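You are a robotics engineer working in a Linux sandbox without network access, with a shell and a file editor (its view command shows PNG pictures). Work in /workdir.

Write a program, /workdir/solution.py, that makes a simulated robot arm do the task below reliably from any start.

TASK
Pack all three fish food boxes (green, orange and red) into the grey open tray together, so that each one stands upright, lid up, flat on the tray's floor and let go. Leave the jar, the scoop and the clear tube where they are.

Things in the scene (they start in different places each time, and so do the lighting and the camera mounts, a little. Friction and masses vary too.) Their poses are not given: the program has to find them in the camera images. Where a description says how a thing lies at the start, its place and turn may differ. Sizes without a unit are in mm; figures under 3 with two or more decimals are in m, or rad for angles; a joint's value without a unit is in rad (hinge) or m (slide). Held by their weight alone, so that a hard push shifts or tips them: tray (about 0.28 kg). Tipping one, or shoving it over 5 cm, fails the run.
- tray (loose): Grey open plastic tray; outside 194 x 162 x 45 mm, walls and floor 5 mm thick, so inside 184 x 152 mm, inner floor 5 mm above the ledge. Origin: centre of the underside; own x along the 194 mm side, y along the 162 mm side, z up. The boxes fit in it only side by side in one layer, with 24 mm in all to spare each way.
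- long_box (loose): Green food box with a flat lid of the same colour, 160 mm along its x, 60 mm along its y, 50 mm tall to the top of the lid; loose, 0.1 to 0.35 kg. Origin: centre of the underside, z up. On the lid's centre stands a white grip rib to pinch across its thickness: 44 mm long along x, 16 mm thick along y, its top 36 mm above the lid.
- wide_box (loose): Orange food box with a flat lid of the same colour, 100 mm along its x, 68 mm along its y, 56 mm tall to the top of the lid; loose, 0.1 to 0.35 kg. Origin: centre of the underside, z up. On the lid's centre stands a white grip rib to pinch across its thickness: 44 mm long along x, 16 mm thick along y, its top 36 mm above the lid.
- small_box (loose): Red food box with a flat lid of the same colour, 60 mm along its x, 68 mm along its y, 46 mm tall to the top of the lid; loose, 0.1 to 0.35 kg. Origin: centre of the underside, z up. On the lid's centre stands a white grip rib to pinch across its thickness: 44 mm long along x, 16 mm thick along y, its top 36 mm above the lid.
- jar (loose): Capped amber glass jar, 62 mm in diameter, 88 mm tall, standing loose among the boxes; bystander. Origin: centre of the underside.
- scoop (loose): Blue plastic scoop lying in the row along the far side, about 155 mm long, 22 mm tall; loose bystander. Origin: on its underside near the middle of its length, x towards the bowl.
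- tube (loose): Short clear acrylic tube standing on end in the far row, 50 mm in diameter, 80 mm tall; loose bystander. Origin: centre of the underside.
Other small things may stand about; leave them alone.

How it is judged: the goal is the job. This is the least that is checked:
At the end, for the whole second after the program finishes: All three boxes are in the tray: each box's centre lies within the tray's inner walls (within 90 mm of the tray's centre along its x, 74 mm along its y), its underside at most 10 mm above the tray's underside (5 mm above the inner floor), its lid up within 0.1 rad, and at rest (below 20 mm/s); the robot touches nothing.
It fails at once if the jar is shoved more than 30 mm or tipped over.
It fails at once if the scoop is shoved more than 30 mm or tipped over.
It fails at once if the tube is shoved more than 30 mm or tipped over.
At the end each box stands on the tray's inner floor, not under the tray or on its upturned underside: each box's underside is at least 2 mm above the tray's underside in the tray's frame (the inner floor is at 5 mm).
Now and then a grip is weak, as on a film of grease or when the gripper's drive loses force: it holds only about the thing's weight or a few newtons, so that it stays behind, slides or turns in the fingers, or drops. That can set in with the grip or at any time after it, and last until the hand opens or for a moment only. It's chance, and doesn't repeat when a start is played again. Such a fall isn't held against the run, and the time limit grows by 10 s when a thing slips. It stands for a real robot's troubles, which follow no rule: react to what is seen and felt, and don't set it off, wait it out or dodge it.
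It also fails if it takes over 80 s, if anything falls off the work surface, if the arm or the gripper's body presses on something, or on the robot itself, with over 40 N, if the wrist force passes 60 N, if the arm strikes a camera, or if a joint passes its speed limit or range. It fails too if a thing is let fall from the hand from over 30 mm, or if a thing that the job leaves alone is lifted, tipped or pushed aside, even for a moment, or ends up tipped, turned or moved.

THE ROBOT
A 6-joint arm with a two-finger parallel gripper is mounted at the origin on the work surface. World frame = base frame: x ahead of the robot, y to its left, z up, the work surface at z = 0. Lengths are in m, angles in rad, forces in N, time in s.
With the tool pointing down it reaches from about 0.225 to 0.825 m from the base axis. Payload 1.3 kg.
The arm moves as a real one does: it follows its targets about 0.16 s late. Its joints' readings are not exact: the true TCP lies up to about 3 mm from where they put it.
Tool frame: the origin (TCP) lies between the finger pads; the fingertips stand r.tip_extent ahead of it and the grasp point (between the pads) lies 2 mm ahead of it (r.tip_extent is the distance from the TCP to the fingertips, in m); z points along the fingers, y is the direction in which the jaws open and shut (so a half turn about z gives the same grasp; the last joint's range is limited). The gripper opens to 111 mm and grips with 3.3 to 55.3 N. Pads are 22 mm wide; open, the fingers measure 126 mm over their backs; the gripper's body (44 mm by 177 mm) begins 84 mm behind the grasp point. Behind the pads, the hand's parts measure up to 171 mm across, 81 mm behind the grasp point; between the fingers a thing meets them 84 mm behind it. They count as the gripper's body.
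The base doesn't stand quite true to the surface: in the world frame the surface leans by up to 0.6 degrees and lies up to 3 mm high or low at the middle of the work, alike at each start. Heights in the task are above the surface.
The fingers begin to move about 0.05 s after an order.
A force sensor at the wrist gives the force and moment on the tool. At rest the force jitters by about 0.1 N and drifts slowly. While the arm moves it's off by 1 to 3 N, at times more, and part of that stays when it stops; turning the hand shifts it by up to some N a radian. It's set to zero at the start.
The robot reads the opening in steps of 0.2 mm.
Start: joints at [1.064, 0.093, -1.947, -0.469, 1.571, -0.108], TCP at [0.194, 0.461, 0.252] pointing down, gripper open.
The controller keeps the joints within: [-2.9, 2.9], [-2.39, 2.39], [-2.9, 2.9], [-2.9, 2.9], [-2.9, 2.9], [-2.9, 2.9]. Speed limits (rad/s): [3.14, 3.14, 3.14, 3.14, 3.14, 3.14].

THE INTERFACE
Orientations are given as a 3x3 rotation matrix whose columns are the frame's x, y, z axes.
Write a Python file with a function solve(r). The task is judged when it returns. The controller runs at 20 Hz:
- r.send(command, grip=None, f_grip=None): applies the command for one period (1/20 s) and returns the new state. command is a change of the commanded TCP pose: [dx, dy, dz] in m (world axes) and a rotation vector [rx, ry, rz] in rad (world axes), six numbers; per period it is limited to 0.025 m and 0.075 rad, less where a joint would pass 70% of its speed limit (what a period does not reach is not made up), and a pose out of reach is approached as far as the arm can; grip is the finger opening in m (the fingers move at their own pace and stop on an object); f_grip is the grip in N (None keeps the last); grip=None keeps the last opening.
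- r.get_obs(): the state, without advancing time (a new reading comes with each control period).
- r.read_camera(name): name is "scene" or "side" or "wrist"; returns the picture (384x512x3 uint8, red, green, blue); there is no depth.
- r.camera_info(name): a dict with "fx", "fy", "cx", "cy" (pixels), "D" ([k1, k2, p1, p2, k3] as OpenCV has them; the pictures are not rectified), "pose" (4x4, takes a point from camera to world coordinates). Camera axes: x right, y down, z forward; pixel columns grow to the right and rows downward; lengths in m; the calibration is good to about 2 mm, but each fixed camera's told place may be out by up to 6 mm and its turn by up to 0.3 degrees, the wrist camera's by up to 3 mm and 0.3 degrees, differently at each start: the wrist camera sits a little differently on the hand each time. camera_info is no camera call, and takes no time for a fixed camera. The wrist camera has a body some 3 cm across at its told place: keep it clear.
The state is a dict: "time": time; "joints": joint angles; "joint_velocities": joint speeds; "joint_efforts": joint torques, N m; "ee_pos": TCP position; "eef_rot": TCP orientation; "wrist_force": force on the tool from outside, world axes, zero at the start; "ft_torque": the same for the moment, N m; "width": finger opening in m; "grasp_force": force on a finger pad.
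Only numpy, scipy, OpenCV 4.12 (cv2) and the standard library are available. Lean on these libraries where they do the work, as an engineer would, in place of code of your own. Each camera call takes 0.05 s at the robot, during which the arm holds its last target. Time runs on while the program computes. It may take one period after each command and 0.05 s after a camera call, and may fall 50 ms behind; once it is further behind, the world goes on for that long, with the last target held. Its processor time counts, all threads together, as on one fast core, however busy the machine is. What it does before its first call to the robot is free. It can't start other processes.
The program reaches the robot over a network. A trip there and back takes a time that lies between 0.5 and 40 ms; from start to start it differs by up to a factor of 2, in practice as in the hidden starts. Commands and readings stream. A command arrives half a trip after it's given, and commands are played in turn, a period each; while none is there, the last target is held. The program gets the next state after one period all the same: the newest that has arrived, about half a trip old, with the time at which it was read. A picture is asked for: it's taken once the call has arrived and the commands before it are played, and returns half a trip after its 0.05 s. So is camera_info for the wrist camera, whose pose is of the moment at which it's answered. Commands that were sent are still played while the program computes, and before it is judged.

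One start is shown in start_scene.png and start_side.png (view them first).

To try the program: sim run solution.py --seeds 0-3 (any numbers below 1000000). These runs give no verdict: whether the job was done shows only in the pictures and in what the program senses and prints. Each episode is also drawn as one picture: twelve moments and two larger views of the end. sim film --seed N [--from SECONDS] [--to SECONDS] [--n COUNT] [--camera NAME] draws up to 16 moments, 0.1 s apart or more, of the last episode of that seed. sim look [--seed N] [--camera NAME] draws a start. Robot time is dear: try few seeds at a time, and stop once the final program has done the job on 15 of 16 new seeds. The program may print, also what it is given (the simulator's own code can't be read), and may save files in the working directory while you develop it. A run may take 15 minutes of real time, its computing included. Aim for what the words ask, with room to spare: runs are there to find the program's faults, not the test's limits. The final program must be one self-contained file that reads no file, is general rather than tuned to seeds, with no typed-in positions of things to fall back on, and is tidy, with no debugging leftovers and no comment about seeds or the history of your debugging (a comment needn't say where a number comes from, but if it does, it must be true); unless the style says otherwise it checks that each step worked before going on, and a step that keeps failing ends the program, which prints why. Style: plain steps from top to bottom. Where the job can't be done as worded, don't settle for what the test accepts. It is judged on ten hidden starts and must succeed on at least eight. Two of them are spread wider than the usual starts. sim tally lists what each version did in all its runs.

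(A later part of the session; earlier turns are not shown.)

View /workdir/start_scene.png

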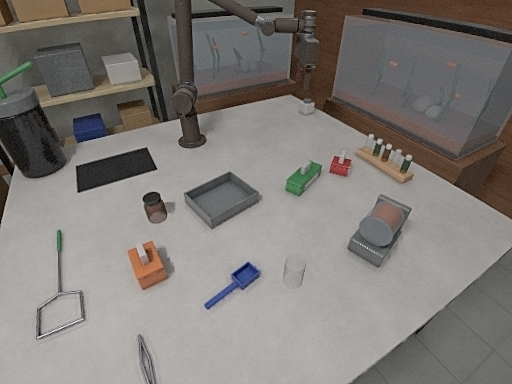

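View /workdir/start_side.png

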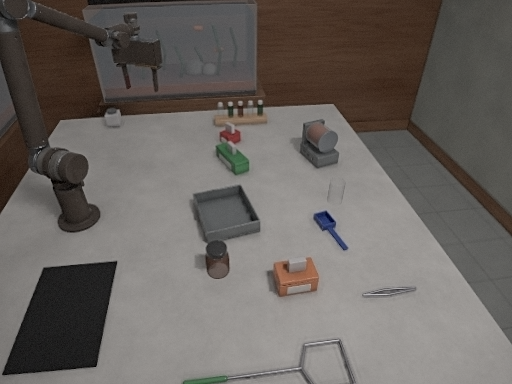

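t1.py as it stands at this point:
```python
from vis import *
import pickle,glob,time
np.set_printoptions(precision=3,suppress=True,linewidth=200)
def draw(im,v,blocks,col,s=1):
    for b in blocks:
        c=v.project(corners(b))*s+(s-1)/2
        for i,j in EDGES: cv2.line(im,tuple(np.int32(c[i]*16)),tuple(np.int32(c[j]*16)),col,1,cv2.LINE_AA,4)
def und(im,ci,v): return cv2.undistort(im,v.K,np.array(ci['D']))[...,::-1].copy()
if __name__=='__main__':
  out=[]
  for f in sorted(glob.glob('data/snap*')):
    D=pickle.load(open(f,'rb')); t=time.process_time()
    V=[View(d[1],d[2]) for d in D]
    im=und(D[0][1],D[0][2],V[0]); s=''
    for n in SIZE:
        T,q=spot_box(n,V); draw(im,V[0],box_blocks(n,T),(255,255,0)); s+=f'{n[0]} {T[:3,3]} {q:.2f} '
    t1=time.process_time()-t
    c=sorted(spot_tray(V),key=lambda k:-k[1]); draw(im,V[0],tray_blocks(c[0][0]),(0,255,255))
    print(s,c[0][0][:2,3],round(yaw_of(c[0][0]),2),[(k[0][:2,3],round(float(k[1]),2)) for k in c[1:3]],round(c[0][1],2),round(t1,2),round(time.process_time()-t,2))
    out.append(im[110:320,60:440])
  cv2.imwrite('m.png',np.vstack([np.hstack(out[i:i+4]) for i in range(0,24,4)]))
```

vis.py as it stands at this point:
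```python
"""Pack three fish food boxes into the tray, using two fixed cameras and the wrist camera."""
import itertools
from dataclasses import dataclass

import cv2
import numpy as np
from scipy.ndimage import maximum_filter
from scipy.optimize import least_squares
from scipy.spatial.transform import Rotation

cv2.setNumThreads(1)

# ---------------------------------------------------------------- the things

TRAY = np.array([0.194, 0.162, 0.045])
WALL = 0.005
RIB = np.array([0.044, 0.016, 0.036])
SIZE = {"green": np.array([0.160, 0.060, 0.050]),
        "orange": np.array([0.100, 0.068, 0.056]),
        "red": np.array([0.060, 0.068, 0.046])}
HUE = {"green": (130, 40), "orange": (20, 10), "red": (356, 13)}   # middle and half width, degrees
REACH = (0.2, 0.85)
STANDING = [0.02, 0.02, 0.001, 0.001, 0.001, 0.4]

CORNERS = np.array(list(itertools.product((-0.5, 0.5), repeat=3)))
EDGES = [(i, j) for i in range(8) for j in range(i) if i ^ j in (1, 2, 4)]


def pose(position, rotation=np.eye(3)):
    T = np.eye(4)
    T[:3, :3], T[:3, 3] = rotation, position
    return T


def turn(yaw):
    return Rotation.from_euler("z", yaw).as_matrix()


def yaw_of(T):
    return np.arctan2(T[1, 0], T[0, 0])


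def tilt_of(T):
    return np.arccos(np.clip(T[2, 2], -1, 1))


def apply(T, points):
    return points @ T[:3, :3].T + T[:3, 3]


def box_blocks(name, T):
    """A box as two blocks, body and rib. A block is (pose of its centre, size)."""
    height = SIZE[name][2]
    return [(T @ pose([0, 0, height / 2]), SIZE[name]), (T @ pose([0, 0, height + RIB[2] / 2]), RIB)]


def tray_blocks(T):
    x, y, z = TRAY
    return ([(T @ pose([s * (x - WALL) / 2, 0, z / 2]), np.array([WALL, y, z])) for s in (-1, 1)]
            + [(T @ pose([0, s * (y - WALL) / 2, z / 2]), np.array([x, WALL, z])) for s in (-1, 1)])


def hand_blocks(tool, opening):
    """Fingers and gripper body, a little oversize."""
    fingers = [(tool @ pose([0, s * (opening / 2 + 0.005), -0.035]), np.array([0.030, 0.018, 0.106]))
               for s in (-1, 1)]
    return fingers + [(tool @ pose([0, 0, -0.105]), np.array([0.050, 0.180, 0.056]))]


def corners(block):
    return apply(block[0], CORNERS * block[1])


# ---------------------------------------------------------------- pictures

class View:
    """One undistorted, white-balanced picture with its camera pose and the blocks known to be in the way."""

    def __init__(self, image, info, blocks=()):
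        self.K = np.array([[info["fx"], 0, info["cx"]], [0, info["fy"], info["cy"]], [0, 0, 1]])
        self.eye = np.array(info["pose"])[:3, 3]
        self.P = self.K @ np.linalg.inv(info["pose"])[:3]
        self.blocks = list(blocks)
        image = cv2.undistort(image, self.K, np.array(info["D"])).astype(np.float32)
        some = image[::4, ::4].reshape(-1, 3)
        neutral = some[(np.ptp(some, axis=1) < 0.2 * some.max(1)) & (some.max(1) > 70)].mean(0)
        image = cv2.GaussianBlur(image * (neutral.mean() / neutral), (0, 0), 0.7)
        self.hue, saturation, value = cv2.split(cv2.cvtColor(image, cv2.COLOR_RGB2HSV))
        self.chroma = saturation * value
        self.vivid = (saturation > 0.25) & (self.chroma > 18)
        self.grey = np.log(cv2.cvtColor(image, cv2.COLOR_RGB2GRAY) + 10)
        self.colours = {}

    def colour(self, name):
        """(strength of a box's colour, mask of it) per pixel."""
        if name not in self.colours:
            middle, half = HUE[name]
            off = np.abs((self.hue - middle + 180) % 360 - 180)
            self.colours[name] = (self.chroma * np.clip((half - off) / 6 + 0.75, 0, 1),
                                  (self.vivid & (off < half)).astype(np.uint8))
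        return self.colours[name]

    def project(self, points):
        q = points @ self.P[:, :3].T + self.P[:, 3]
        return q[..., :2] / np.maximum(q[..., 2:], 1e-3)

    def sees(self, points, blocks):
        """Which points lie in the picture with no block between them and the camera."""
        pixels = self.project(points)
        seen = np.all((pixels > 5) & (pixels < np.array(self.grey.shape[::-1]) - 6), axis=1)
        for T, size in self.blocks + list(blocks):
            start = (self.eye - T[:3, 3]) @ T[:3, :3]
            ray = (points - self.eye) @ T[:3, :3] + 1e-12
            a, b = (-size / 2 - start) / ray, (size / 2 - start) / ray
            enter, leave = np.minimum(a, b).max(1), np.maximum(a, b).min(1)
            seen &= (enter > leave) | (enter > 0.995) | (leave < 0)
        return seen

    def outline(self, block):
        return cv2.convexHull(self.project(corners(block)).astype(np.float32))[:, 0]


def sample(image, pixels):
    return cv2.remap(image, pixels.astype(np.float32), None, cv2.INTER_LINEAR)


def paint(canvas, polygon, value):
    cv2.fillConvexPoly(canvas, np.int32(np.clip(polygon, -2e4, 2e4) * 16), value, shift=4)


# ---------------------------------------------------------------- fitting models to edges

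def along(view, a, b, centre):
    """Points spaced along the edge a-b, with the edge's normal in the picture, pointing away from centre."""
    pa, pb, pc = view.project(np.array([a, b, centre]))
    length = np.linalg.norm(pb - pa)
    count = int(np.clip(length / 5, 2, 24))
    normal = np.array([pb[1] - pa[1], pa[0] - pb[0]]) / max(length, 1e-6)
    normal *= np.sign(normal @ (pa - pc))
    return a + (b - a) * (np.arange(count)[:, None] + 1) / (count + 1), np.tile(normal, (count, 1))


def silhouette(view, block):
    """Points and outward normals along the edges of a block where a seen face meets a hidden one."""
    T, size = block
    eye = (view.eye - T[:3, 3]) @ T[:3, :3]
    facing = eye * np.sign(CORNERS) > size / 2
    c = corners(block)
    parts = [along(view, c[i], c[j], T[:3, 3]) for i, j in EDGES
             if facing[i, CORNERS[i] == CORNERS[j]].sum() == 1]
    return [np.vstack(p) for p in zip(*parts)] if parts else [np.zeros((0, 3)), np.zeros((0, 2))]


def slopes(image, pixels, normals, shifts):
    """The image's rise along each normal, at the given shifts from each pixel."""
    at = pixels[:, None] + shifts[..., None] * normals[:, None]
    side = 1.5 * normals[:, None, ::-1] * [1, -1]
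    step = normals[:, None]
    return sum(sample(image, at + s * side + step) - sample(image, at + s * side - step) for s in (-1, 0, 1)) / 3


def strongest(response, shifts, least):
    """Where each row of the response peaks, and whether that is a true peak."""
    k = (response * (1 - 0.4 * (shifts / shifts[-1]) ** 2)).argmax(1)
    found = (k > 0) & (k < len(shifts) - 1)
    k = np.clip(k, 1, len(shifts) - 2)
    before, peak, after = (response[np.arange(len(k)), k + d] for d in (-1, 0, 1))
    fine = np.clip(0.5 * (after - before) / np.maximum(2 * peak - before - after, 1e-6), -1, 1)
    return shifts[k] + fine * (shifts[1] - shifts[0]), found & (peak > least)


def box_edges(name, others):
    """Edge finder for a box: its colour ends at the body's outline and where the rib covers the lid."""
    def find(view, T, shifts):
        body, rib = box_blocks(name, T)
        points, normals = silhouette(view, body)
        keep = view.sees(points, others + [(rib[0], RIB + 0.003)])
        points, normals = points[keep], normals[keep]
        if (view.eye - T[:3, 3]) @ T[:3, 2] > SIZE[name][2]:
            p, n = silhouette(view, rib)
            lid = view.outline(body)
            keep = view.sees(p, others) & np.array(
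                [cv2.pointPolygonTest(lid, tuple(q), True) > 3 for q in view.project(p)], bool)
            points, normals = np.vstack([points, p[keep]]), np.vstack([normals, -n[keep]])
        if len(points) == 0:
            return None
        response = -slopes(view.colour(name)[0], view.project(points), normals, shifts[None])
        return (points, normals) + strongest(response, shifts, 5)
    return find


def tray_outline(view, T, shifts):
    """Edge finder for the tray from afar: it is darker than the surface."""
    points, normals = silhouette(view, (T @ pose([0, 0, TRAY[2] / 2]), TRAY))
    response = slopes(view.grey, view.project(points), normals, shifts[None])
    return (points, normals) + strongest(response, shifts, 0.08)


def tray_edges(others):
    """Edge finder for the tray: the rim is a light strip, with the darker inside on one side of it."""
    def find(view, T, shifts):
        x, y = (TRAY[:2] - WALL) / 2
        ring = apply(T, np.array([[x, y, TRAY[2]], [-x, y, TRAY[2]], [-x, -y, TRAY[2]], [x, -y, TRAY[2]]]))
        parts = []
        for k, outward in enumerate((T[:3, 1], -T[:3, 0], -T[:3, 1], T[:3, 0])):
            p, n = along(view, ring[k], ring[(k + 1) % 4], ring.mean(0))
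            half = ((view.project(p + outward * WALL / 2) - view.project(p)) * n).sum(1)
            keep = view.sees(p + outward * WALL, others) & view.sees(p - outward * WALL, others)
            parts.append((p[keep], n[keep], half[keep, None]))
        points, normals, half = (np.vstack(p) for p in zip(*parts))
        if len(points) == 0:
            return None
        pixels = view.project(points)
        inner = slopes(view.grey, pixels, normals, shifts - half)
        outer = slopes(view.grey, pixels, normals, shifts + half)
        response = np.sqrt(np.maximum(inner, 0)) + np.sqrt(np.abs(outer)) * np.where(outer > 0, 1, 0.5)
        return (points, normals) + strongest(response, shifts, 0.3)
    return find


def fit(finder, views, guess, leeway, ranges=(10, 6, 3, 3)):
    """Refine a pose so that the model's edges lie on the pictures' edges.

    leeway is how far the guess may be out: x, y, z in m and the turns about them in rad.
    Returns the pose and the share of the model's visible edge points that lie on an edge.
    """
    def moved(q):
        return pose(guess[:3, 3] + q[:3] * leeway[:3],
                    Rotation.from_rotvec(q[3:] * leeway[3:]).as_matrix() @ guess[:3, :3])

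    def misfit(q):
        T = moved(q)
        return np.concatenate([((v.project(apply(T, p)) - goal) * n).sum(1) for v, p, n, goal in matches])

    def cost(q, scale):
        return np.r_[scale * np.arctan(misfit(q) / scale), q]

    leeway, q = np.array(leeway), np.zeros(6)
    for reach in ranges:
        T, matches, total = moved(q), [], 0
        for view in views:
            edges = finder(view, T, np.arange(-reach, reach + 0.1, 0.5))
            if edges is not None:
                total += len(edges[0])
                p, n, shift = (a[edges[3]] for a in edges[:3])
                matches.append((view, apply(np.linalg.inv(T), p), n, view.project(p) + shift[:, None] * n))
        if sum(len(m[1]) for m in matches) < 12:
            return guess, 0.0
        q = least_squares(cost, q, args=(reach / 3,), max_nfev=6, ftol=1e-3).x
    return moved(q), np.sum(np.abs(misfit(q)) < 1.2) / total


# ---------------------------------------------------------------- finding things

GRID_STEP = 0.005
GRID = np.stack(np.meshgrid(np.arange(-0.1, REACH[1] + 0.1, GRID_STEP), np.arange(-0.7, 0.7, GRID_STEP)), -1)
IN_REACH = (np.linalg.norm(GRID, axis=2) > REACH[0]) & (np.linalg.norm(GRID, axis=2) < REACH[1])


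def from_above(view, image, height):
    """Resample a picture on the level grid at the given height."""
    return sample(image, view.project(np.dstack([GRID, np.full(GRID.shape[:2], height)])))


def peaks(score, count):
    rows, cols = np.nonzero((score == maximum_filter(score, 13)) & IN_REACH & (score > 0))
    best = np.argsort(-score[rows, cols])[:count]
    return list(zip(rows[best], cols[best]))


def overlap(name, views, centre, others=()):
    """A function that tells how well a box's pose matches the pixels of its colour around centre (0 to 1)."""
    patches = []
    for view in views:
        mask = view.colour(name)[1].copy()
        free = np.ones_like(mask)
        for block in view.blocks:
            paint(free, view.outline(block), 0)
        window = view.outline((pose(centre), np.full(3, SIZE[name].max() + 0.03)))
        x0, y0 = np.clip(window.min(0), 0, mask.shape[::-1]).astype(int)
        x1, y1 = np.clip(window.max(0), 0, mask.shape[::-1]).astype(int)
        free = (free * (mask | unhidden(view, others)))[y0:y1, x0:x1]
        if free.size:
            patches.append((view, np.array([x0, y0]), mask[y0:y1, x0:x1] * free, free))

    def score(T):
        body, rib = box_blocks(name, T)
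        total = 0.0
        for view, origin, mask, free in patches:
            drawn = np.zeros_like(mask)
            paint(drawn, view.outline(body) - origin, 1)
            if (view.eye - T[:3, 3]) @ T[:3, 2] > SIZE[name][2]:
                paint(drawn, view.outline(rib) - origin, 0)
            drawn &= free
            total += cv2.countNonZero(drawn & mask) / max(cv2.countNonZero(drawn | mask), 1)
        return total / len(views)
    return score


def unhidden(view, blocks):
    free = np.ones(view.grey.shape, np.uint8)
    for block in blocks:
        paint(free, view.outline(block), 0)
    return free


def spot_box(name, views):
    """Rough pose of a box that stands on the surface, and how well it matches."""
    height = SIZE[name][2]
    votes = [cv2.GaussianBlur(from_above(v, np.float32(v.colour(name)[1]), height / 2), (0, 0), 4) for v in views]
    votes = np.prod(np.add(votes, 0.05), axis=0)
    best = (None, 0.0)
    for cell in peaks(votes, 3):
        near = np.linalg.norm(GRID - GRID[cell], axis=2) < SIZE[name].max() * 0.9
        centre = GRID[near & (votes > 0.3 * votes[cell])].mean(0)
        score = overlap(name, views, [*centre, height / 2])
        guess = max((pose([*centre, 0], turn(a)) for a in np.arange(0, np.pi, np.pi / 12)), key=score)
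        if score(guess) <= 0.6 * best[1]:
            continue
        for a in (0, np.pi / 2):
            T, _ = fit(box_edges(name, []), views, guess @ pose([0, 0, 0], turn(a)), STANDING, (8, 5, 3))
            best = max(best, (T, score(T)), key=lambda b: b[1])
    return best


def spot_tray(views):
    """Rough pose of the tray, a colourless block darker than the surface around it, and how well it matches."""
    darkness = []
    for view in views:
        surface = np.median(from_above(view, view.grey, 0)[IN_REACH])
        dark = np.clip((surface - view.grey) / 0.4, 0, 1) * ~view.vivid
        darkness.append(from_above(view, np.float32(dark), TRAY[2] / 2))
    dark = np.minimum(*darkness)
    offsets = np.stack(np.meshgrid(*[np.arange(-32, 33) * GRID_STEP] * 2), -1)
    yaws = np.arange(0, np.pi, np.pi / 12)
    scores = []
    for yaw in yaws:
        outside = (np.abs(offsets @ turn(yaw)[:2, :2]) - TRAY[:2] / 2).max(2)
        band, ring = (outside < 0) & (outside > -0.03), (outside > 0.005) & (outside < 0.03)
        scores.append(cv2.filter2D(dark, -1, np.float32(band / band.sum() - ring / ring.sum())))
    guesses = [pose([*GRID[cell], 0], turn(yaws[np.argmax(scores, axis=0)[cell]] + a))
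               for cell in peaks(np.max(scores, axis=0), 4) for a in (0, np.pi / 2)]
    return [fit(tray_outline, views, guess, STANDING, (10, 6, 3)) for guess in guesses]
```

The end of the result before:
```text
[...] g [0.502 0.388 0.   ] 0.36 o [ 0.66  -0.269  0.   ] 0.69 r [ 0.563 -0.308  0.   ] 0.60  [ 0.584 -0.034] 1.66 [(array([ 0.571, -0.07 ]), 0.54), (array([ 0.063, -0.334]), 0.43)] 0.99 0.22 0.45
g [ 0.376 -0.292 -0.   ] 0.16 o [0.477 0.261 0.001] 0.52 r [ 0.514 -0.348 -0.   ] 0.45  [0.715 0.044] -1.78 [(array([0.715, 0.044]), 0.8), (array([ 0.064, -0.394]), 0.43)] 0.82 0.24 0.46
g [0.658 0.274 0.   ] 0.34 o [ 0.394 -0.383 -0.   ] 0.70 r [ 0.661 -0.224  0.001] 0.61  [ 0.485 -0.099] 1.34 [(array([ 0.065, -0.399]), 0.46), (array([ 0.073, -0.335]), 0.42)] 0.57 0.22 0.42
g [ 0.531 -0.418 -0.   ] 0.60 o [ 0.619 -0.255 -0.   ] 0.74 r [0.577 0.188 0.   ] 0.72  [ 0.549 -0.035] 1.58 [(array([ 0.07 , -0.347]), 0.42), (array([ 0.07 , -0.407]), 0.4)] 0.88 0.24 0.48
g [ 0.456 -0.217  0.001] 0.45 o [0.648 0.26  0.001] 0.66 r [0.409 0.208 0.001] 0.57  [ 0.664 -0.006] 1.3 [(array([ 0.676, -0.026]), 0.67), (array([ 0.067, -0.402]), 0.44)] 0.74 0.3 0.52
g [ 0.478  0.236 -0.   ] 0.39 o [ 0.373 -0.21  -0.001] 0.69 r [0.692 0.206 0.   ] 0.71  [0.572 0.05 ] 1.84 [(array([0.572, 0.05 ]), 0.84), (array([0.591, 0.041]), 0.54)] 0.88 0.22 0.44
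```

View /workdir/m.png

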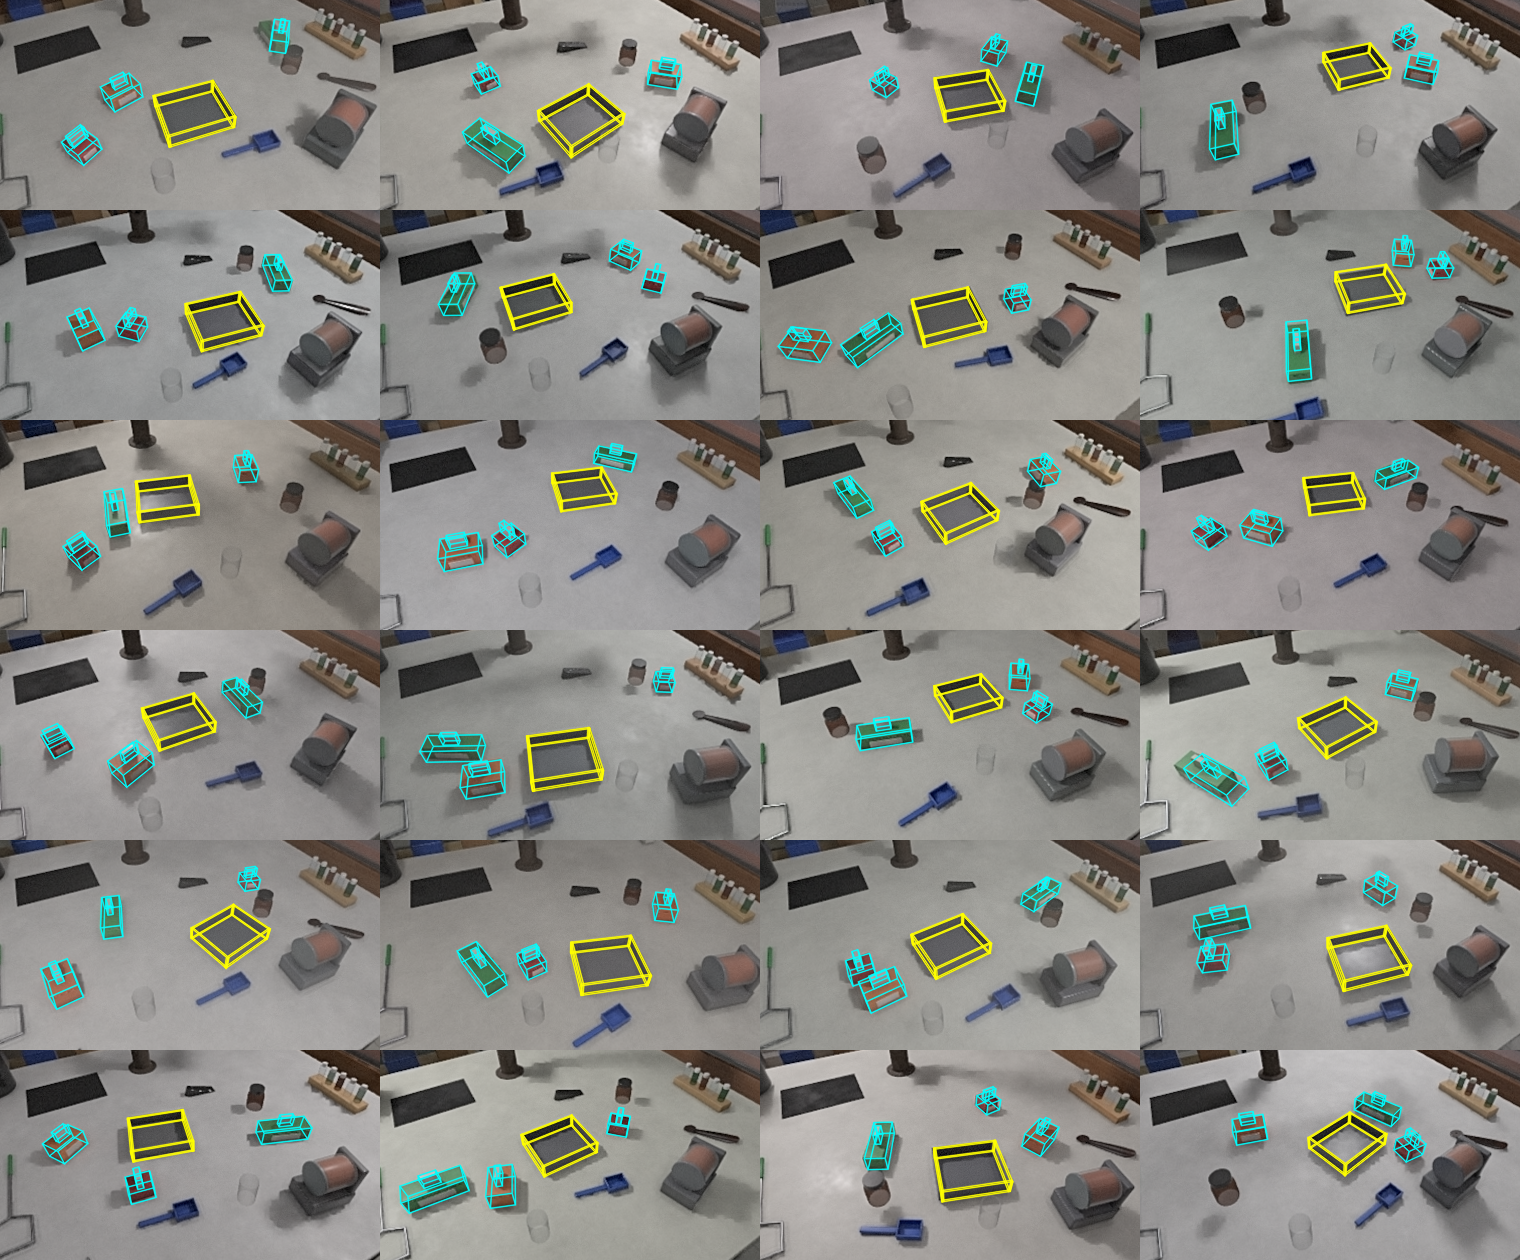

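```bash
cd /workdir; sed -i 's/self.vivid = (saturation > 0.25) & (self.chroma > 18)/self.vivid = (saturation > 0.15) \& (self.chroma > 12)/' vis.py; cat > t2.py <<'E'
from t1 import *
out=[]
F=sorted(glob.glob('data/snap*'))
for k in (0,1,8,15,19,20):
    D=pickle.load(open(F[k],'rb'))
    for d in D:
        v=View(d[1],d[2]); im=und(d[1],d[2],v); m=im//2
        for n,c in(('green',(0,255,0)),('orange',(0,200,255)),('red',(0,0,255))): m[v.colour(n)[1]>0]=c
        out+= [im[90:340,60:440],m[90:340,60:440]]
cv2.imwrite('m.png',np.vstack([np.hstack(out[i:i+4]) for i in range(0,24,4)]))
for f in F[::2]:
    D=pickle.load(open(f,'rb'));V=[View(d[1],d[2]) for d in D];s=''
    for n in SIZE:
        T,q=spot_box(n,V);v=V[1]
        m=np.zeros((384,512),np.uint8);b,r=box_blocks(n,T);paint(m,v.outline(b),1);m=(cv2.erode(m,np.ones((3,3)))>0)&v.vivid
        s+=f'{n} {q:.2f} h{np.percentile((v.hue[m]+90)%360-90,[5,50,95]).round()} c{np.percentile(v.chroma[m],[20,50]).round()} '
    print(s)
E
python3 t2.py
```

View /workdir/m.png

```text
green 0.61 h[130. 133. 134.] c[19. 24.] orange 0.78 h[17. 19. 20.] c[33. 44.] red 0.75 h[-2. -1.  0.] c[25. 34.] 
green 0.68 h[129. 131. 134.] c[18. 24.] orange 0.73 h[13. 15. 17.] c[30. 39.] red 0.71 h[-2. -1.  0.] c[28. 36.] 
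green 0.63 h[127. 133. 134.] c[17. 22.] orange 0.79 h[13. 16. 18.] c[26. 36.] red 0.75 h[-3. -1.  2.] c[24. 34.] 
green 0.71 h[124. 134. 135.] c[17. 23.] orange 0.78 h[15. 17. 19.] c[32. 45.] red 0.72 h[-1.  1.  4.] c[26. 33.] 
green 0.60 h[124. 135. 136.] c[22. 35.] orange 0.72 h[15. 18. 19.] c[29. 43.] red 0.74 h[-2. -0.  4.] c[24. 34.] 
green 0.75 h[130. 134. 135.] c[21. 29.] orange 0.53 h[15. 17. 19.] c[26. 39.] red 0.71 h[-6. -1.  2.] c[23. 32.] 
green 0.62 h[122. 130. 132.] c[18. 25.] orange 0.77 h[18. 20. 21.] c[35. 49.] red 0.73 h[-1. -0.  2.] c[28. 39.] 
green 0.75 h[132. 134. 135.] c[24. 32.] orange 0.85 h[13. 16. 16.] c[35. 51.] red 0.72 h[-4. -1.  1.] c[28. 39.] 
green 0.76 h[126. 130. 131.] c[24. 34.] orange 0.83 h[15. 17. 18.] c[35. 53.] red 0.74 h[-0.  0.  1.] c[36. 50.] 
green 0.62 h[130. 133. 136.] c[17. 22.] orange 0.75 h[13. 17. 19.] c[25. 33.] red 0.72 h[-2. -1.  1.] c[19. 25.] 
green 0.61 h[129. 132. 134.] c[17. 20.] orange 0.79 h[17. 18. 19.] c[29. 40.] red 0.70 h[-3. -0.  1.] c[19. 26.] 
green 0.65 h[130. 134. 136.] c[21. 28.] orange 0.72 h[14. 15. 16.] c[31. 43.] red 0.66 h[-1.  0.  2.] c[26. 33.]
```

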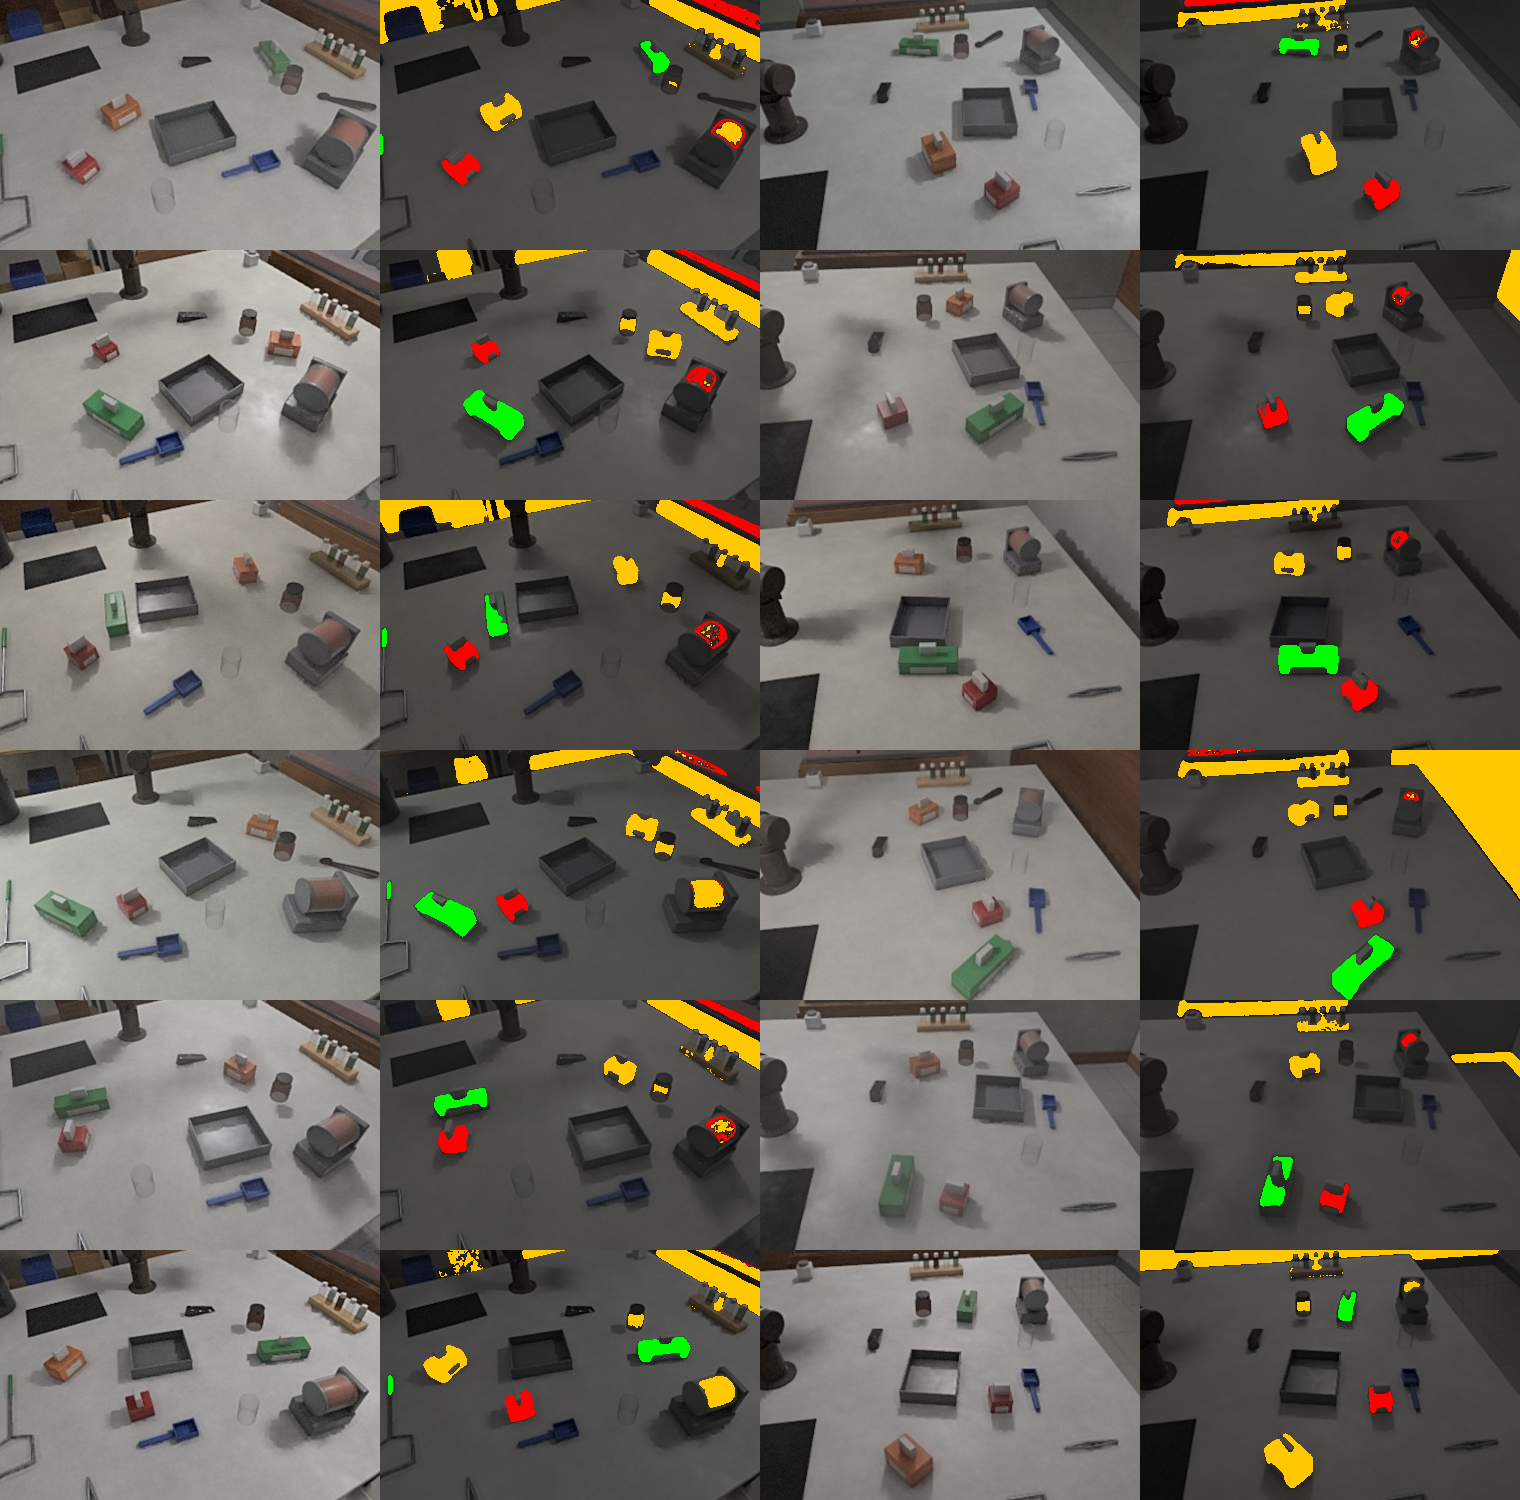

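```bash
cd /workdir; python3 - <<'E'
s=open('vis.py').read()
s=s.replace('''HUE = {"green": (130, 40), "orange": (20, 10), "red": (356, 13)}   # middle and half width, degrees''',
'''# Hue in degrees, how far it may stray, and the least saturation.
COLOUR = {"green": (130, 35, 0.12), "orange": (18, 9, 0.22), "red": (357, 11, 0.20)}''')
s=s.replace('''        self.hue, saturation, value = cv2.split(cv2.cvtColor(image, cv2.COLOR_RGB2HSV))
        self.chroma = saturation * value
        self.vivid = (saturation > 0.15) & (self.chroma > 12)
''','''        self.hue, self.saturation, value = cv2.split(cv2.cvtColor(image, cv2.COLOR_RGB2HSV))
        self.chroma = self.saturation * value
''').replace('middle, half = HUE[name]','middle, half, least = COLOUR[name]')
s=s.replace('''                                  (self.vivid & (off < half)).astype(np.uint8))''','''                                  np.uint8((off < half) & (self.saturation > least) & (self.chroma > 85 * least)))''')
s=s.replace("* ~view.vivid","* (view.chroma < 20)")
s=s.replace('''    return [fit(tray_outline, views, guess, STANDING, (10, 6, 3)) for guess in guesses]
''','''    found = [fit(tray_outline, views, guess, STANDING, (10, 5))[0] for guess in guesses]
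    return sorted(found, key=lambda T: -sum(fit(tray_outline, [v], T, NEAR, (3,))[1] for v in views))
''').replace('''"""Rough pose of the tray, a colourless block darker than the surface around it, and how well it matches."""''','''"""Rough poses that the tray may have, the best first. It is a colourless block, darker than the surface."""''')
s=s.replace('STANDING = [0.02, 0.02, 0.001, 0.001, 0.001, 0.4]\n','''STANDING = [0.02, 0.02, 0.001, 0.001, 0.001, 0.4]
NEAR = [0.004, 0.004, 0.002, 0.001, 0.001, 0.03]
''')
open('vis.py','w').write(s)
E
cat > ctl.py <<'E'


# ---------------------------------------------------------------- the arm

PERIOD = 0.05
TRAVEL = 0.19          # TCP height at which a held box clears everything
OPENING = 0.050
GRIP = 40.0
FLIP = np.diag([1.0, -1.0, -1.0])


class Failed(Exception):
    """A step did not work."""


class Dropped(Failed):
    """The box left the fingers."""


def difference(a, b):
    """The command that takes pose a to pose b."""
    return np.r_[b[:3, 3] - a[:3, 3], Rotation.from_matrix(b[:3, :3] @ a[:3, :3].T).as_rotvec()]


def shifted(T, change):
    return pose(T[:3, 3] + change[:3], Rotation.from_rotvec(change[3:]).as_matrix() @ T[:3, :3])


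def at_height(T, z):
    return pose([T[0, 3], T[1, 3], z], T[:3, :3])


def wrap(angle):
    return (angle + np.pi) % (2 * np.pi) - np.pi


def wrist_turn(T):
    """About how far the last joint is turned with the tool at T."""
    return wrap(np.arctan2(T[1, 3], T[0, 3]) - 0.1 - yaw_of(T))


class Arm:
    def __init__(self, r):
        self.r = r
        self.state = r.get_obs()
        self.goal = self.tool()
        self.holding = False

    def tool(self):
        return pose(self.state["ee_pos"], self.state["eef_rot"])

    def step(self, change=np.zeros(6), **grip):
        self.state = self.r.send(change, **grip)
        self.goal = shifted(self.goal, change)
        if self.holding and self.state["width"] < RIB[1] / 2:
            self.holding = False
            raise Dropped("the box slipped out of the fingers")

    def force(self, periods=4):
        readings = []
        for _ in range(periods):
            self.step()
            readings.append(self.state["wrist_force"])
        return np.mean(readings, axis=0)

    def move(self, target, speed=0.45, limit=None):
        """Move smoothly in a straight line. Stops and returns False if the wrist force changes by limit."""
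        change = difference(self.goal, target)
        spin = wrap(yaw_of(target) - yaw_of(self.goal))
        if abs(spin) > 1:
            mid = np.arctan2(target[1, 3], target[0, 3]) - np.arctan2(self.goal[1, 3], self.goal[0, 3])
            spin = mid - (wrist_turn(target) - wrist_turn(self.goal))
        lean = difference(shifted(self.goal, [0, 0, 0, 0, 0, spin]), target)[3:]
        distance, angle = np.linalg.norm(change[:3]), abs(spin) + np.linalg.norm(lean)
        seconds = max(1.5 * distance / speed, 1.5 * angle / 1.4, np.sqrt(6 * distance / 1.6), np.sqrt(angle), 0.15)
        start, rest = self.goal, self.state["wrist_force"]
        for s in np.linspace(0, 1, int(seconds / PERIOD) + 2)[1:]:
            s = s * s * (3 - 2 * s)
            there = shifted(shifted(start, np.r_[s * change[:3], 0, 0, s * spin]), np.r_[0, 0, 0, s * lean])
            self.step(difference(self.goal, there))
            if limit and np.linalg.norm(self.state["wrist_force"] - rest) > limit:
                self.halt()
                return False
        return True

    def halt(self):
        """Take the target back to where the arm is."""
        change = difference(self.goal, self.tool())
        for _ in range(2):
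            self.step(np.r_[change[:3] / 2, 0, 0, 0])

    def rest(self):
        for k in range(16):
            self.step()
            if k > 2 and np.abs(self.state["joint_velocities"]).max() < 0.012:
                break

    def reach(self, target, tolerance=0.0008):
        """Move, then correct until the joints' readings put the tool at the target."""
        for _ in range(3):
            self.move(target)
            self.rest()
            self.goal = self.tool()
            error = difference(self.goal, target)
            if np.linalg.norm(error[:3]) < tolerance and np.linalg.norm(error[3:]) < 8 * tolerance:
                return
        if np.linalg.norm(error[:3]) > 0.004 + tolerance:
            raise Failed("the arm does not reach %s" % target[:3, 3].round(3))

    def fingers(self, opening):
        """Open or close, and wait until the fingers stand still."""
        for k in range(30):
            before = self.state["width"]
            self.step(grip=opening, f_grip=GRIP)
            if k > 3 and abs(self.state["width"] - before) < 0.0003:
                break

    def look(self, camera="wrist"):
        image, info = self.r.read_camera(camera), self.r.camera_info(camera)
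        self.state = self.r.get_obs()
        return View(image, info, hand_blocks(self.tool(), self.state["width"]))


# ---------------------------------------------------------------- the job

def other_blocks(boxes, name=None):
    return [b for n, T in boxes.items() if n != name for b in box_blocks(n, T)]


def measure_tray(arm, guesses, boxes):
    for guess in guesses[:3]:
        options = [guess @ pose([0, 0, 0], turn(a)) for a in (0, np.pi)]
        guess = min(options, key=lambda T: abs(wrist_turn(T)) + 0.3 * abs(wrap(yaw_of(T) - yaw_of(arm.goal))))
        arm.reach(at_height(guess @ pose([-0.04, 0, 0], FLIP), TRAVEL), 0.01)
        view = arm.look()
        T, match = fit(tray_edges(other_blocks(boxes)), [view], guess, [0.02, 0.02, 0.004, 0.001, 0.001, 0.2], (16, 8, 4, 3))
        print("tray", guess[:3, 3], T[:3, 3], yaw_of(T), match)
        if match > 0.7:
            return T
    raise Failed("the tray was not found")


def slots(tray, boxes):
    """Where each box belongs, in the tray's frame: two rows with even gaps."""
    local = {name: (np.linalg.inv(tray) @ T)[:3, 3] for name, T in boxes.items()}
    end = 1 if local["orange"][0] > local["red"][0] else -1
    side = 1 if local["green"][1] > (local["orange"][1] + local["red"][1]) / 2 else -1
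    room = TRAY[:2] - 2 * WALL
    gap = (room - [SIZE["orange"][0] + SIZE["red"][0], SIZE["green"][1] + SIZE["red"][1]]) / 3
    out = {name: room / 2 - gap - size[:2] / 2 for name, size in SIZE.items()}
    return {"green": pose([0, side * out["green"][1], WALL]),
            "orange": pose([end * out["orange"][0], -side * out["orange"][1], WALL]),
            "red": pose([-end * out["red"][0], -side * out["red"][1], WALL])}


def grasp_on(name, T):
    return T @ pose([0, 0, SIZE[name][2] + 0.020], FLIP)


def facing(T, tray):
    """Of a box's two equal poses, the one that takes the least turning and keeps the last joint in range."""
    options = [T @ pose([0, 0, 0], turn(a)) for a in (0, np.pi)]
    return min(options, key=lambda O: abs(wrist_turn(O) - wrist_turn(tray)) + 10 * (abs(wrist_turn(O)) > 2.4))


def measure_box(arm, name, boxes, tray):
    for _ in range(3):
        guess = facing(boxes[name], tray)
        arm.reach(at_height(grasp_on(name, guess), TRAVEL - 0.02), 0.01)
        view = arm.look()
        others = other_blocks(boxes, name) + tray_blocks(tray)
        score = overlap(name, [view], guess[:3, 3] + [0, 0, 0.03], others)
        fits = [fit(box_edges(name, others), [view], guess @ pose([0, 0, 0], turn(a)),
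                    [0.02, 0.02, 0.004, 0.001, 0.001, 0.3], (20, 10, 4, 3)) for a in (0, np.pi / 2)]
        T, match = max(fits, key=lambda f: f[1] + score(f[0]))
        print("box", name, guess[:3, 3], T[:3, 3], wrap(yaw_of(T) - yaw_of(guess)), match, score(T))
        boxes[name] = T
        if match > 0.7 and abs(wrap(yaw_of(T) - yaw_of(guess))) < 0.4:
            return
    raise Failed("the %s box was not found" % name)


def pick(arm, name, boxes):
    grasp = grasp_on(name, boxes[name])
    arm.reach(shifted(grasp, [0, 0, 0.04, 0, 0, 0]), 0.0015)
    if not arm.move(grasp, 0.08, 12):
        raise Failed("the fingers met something above the %s box" % name)
    arm.rest()
    arm.fingers(0.0)
    print("grip", arm.state["width"], arm.state["grasp_force"], difference(arm.tool(), grasp))
    if abs(arm.state["width"] - RIB[1]) > 0.004:
        raise Failed("the fingers missed the rib of the %s box" % name)
    arm.holding = True
    held = np.linalg.inv(grasp) @ boxes[name]
    arm.move(at_height(arm.goal, grasp[2, 3] + 0.12), 0.25)
    return held


def place(arm, name, boxes, tray, slot, held):
    hover = at_height(tray @ slot @ np.linalg.inv(held), arm.goal[2, 3])
    arm.reach(hover, 0.01)
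    view = arm.look()
    T, match = fit(box_edges(name, []), [view], arm.tool() @ held, [0.005, 0.005, 0.005, 0.001, 0.001, 0.03], (16, 8, 4, 3))
    T6, match6 = fit(box_edges(name, []), [view], T, [0.005, 0.005, 0.005, 0.1, 0.1, 0.03], (4, 3))
    print("held", difference(held, np.linalg.inv(arm.tool()) @ T), match, difference(T, T6), match6)
    held = np.linalg.inv(arm.tool()) @ T
    boxes[name] = T
    seen, match = fit(tray_edges(other_blocks(boxes)), [view], tray, NEAR, (8, 4, 3))
    print("tray again", difference(tray, seen), match)
    target = seen @ slot @ np.linalg.inv(held)
    arm.reach(shifted(target, [0, 0, 0.068, 0, 0, 0]))
    rest = arm.force(3)
    arm.move(shifted(target, [0, 0, 0.008, 0, 0, 0]), 0.08, 10)
    while arm.goal[2, 3] > target[2, 3] - 0.008 and arm.state["wrist_force"][2] - rest[2] < 5:
        arm.step(np.array([0, 0, -0.0007, 0, 0, 0]))
    arm.halt()
    print("down", difference(target, arm.tool()), arm.state["wrist_force"] - rest)
    arm.holding = False
    arm.fingers(OPENING)
    boxes[name] = seen @ slot
    arm.move(at_height(arm.goal, TRAVEL), 0.3)
    arm.rest()
    view = arm.look()
    seen, m = fit(tray_edges(other_blocks(boxes)), [view], seen, NEAR, (8, 4, 3))
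    T, match = fit(box_edges(name, other_blocks(boxes, name) + tray_blocks(seen)), [view], boxes[name], NEAR)
    print("placed", difference(slot, np.linalg.inv(seen) @ T), match, m, arm.state["time"])
    return seen


def solve(r):
    np.set_printoptions(precision=4, suppress=True)
    arm = Arm(r)
    arm.step(grip=OPENING, f_grip=GRIP)
    views = [arm.look(c) for c in ("scene", "side")]
    boxes = {name: spot_box(name, views)[0] for name in SIZE}
    tray = measure_tray(arm, spot_tray(views), boxes)
    plan = slots(tray, boxes)
    for name in SIZE:
        try:
            measure_box(arm, name, boxes, tray)
            held = pick(arm, name, boxes)
            tray = place(arm, name, boxes, tray, plan[name], held)
        except Failed as e:
            print("FAILED", e, arm.state["time"])
            arm.rest(); arm.look(); arm.look("scene"); arm.look("side")
            return
E
cat > wrap.py <<'E'


import pickle as _pk
_solve = solve
class _Rec:
    def __init__(s, r): s.r=r; s.tip_extent=r.tip_extent; s.log=[]; s.pics=[]
    def send(s,c,**k):
        o=s.r.send(c,**k); s.log.append((np.array(c),k,o)); return o
    def get_obs(s): return s.r.get_obs()
    def read_camera(s,n): s.im=s.r.read_camera(n); return s.im
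    def camera_info(s,n):
        i=s.r.camera_info(n); s.pics.append((n,s.im,i,s.r.get_obs())); return i
def solve(r):
    q=_Rec(r)
    try: _solve(q)
    finally:
        f='data/run_%d.pkl'%(q.pics[0][1].sum()%100000); _pk.dump((q.log,q.pics),open(f,'wb')); print(f)
E
cat vis.py ctl.py wrap.py > dev.py; sim run dev.py --seeds 0-1
```

```text
seed 0: ran (10.32 s, 0.34 s of it while the program computed)
  peaks (forces smoothed over 0.04 s; joint_speed as a share of its limit): {'wrist_N': 3.35, 'joint_speed': 0.34}
  printed:
    tray [ 0.6633 -0.0907 -0.0011] [ 0.6702 -0.0912 -0.0073] 1.281280007262404 1.0
    box green [ 0.4914 -0.3651  0.0009] [ 0.4942 -0.3668 -0.0025] -0.05660340053194979 1.0 0.97156802928615
    grip 0.01584 39.99947905540466 [ 0.0004  0.0005  0.0001  0.0003 -0.001   0.0011]
    FAILED the box slipped out of the fingers 8.2667
    data/run_43911.pkl
seed 1: ran (47.46 s, 0.31 s of it while the program computed)
  peaks (forces smoothed over 0.04 s; joint_speed as a share of its limit): {'wrist_N': 7.41, 'joint_speed': 0.45}
  printed:
    tray [ 0.5718  0.0508 -0.0026] [ 0.5723  0.0578 -0.0062] -1.2994774531917488 1.0
    box green [ 0.4783  0.2368 -0.0001] [ 0.4752  0.2405 -0.0006] -0.009270111672257553 0.8585858585858586 0.9422646400377047
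    grip 0.01584 39.71915423870087 [-0.0003  0.0008 -0.      0.0023  0.0007 -0.0001]
    held [ 0.0002 -0.0022 -0.0002  0.      0.     -0.0032] 0.8333333333333334 [ 0.0006  0.     -0.0002  0.0003 -0.0126 -0.0007] 0.819672131147541
    tray again [-0.0001  0.0004  0.0022  0.0001  0.      0.0004] 0.9298245614035088
    down [ 0.0024  0.0011  0.0024  0.0028 -0.0083  0.0096] [-2.6834 -1.22    9.8135]
    placed [-0.0015  0.0086  0.002  -0.      0.0003 -0.009 ] 0.8876404494382022 0.8571428571428571 17.6833
    box orange [ 0.3723 -0.21   -0.0007] [ 0.3763 -0.2064 -0.0043] -0.05174557292985993 0.8554216867469879 0.9459879206212252
    grip 0.01584 43.84420225600479 [-0.0005  0.0006 -0.0002  0.0032  0.0003  0.0069]
    held [ 0.0014 -0.002  -0.001  -0.0002  0.0001 -0.0041] 0.9117647058823529 [-0.0012 -0.0005 -0.0002 -0.0216  0.0199  0.0014] 0.9242424242424242
    tray again [ 0.0022 -0.0025  0.0016  0.0001 -0.     -0.0083] 1.0
    down [ 0.0022  0.0012 -0.0038 -0.0007 -0.0077  0.0026] [-2.21   -0.0173  8.5422]
    placed [-0.0031 -0.0106 -0.0108 -0.0001  0.0002  0.0021] 0.8902439024390244 0.9811320754716981 30.125
    box red [0.6888 0.2053 0.0004] [ 0.6881  0.2045 -0.004 ] 1.4305892626941636 0.6973684210526315 0.8512998266897747
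    box red [ 0.6881  0.2045 -0.004 ] [ 0.6952  0.2089 -0.0051] 0.00821671399307089 0.7076923076923077 0.9245635910224439
    grip 0.01584 39.995259046554565 [-0.0012 -0.0013 -0.0026 -0.0011  0.004  -0.0007]
    held [-0.0019 -0.0022 -0.0007  0.      0.      0.0247] 0.6833333333333333 [-0.0014  0.0003  0.0006  0.0681  0.0509  0.0011] 0.9016393442622951
    tray again [-0.0014  0.002   0.0005 -0.      0.      0.0015] 0.875
    down [ 0.0001 -0.0017 -0.0067  0.0004  0.0004 -0.0033] [ 0.4008  0.0441 -0.1989]
    placed [ 0.0011 -0.0001 -0.0027  0.      0.      0.0229] 0.7014925373134329 0.8765432098765432 46.0917
    data/run_66129.pkl
seed 0 drawn, picture: /workdir/pics/film_28_0.png
seed 1 drawn, picture: /workdir/pics/film_28_1.png
2 run
```

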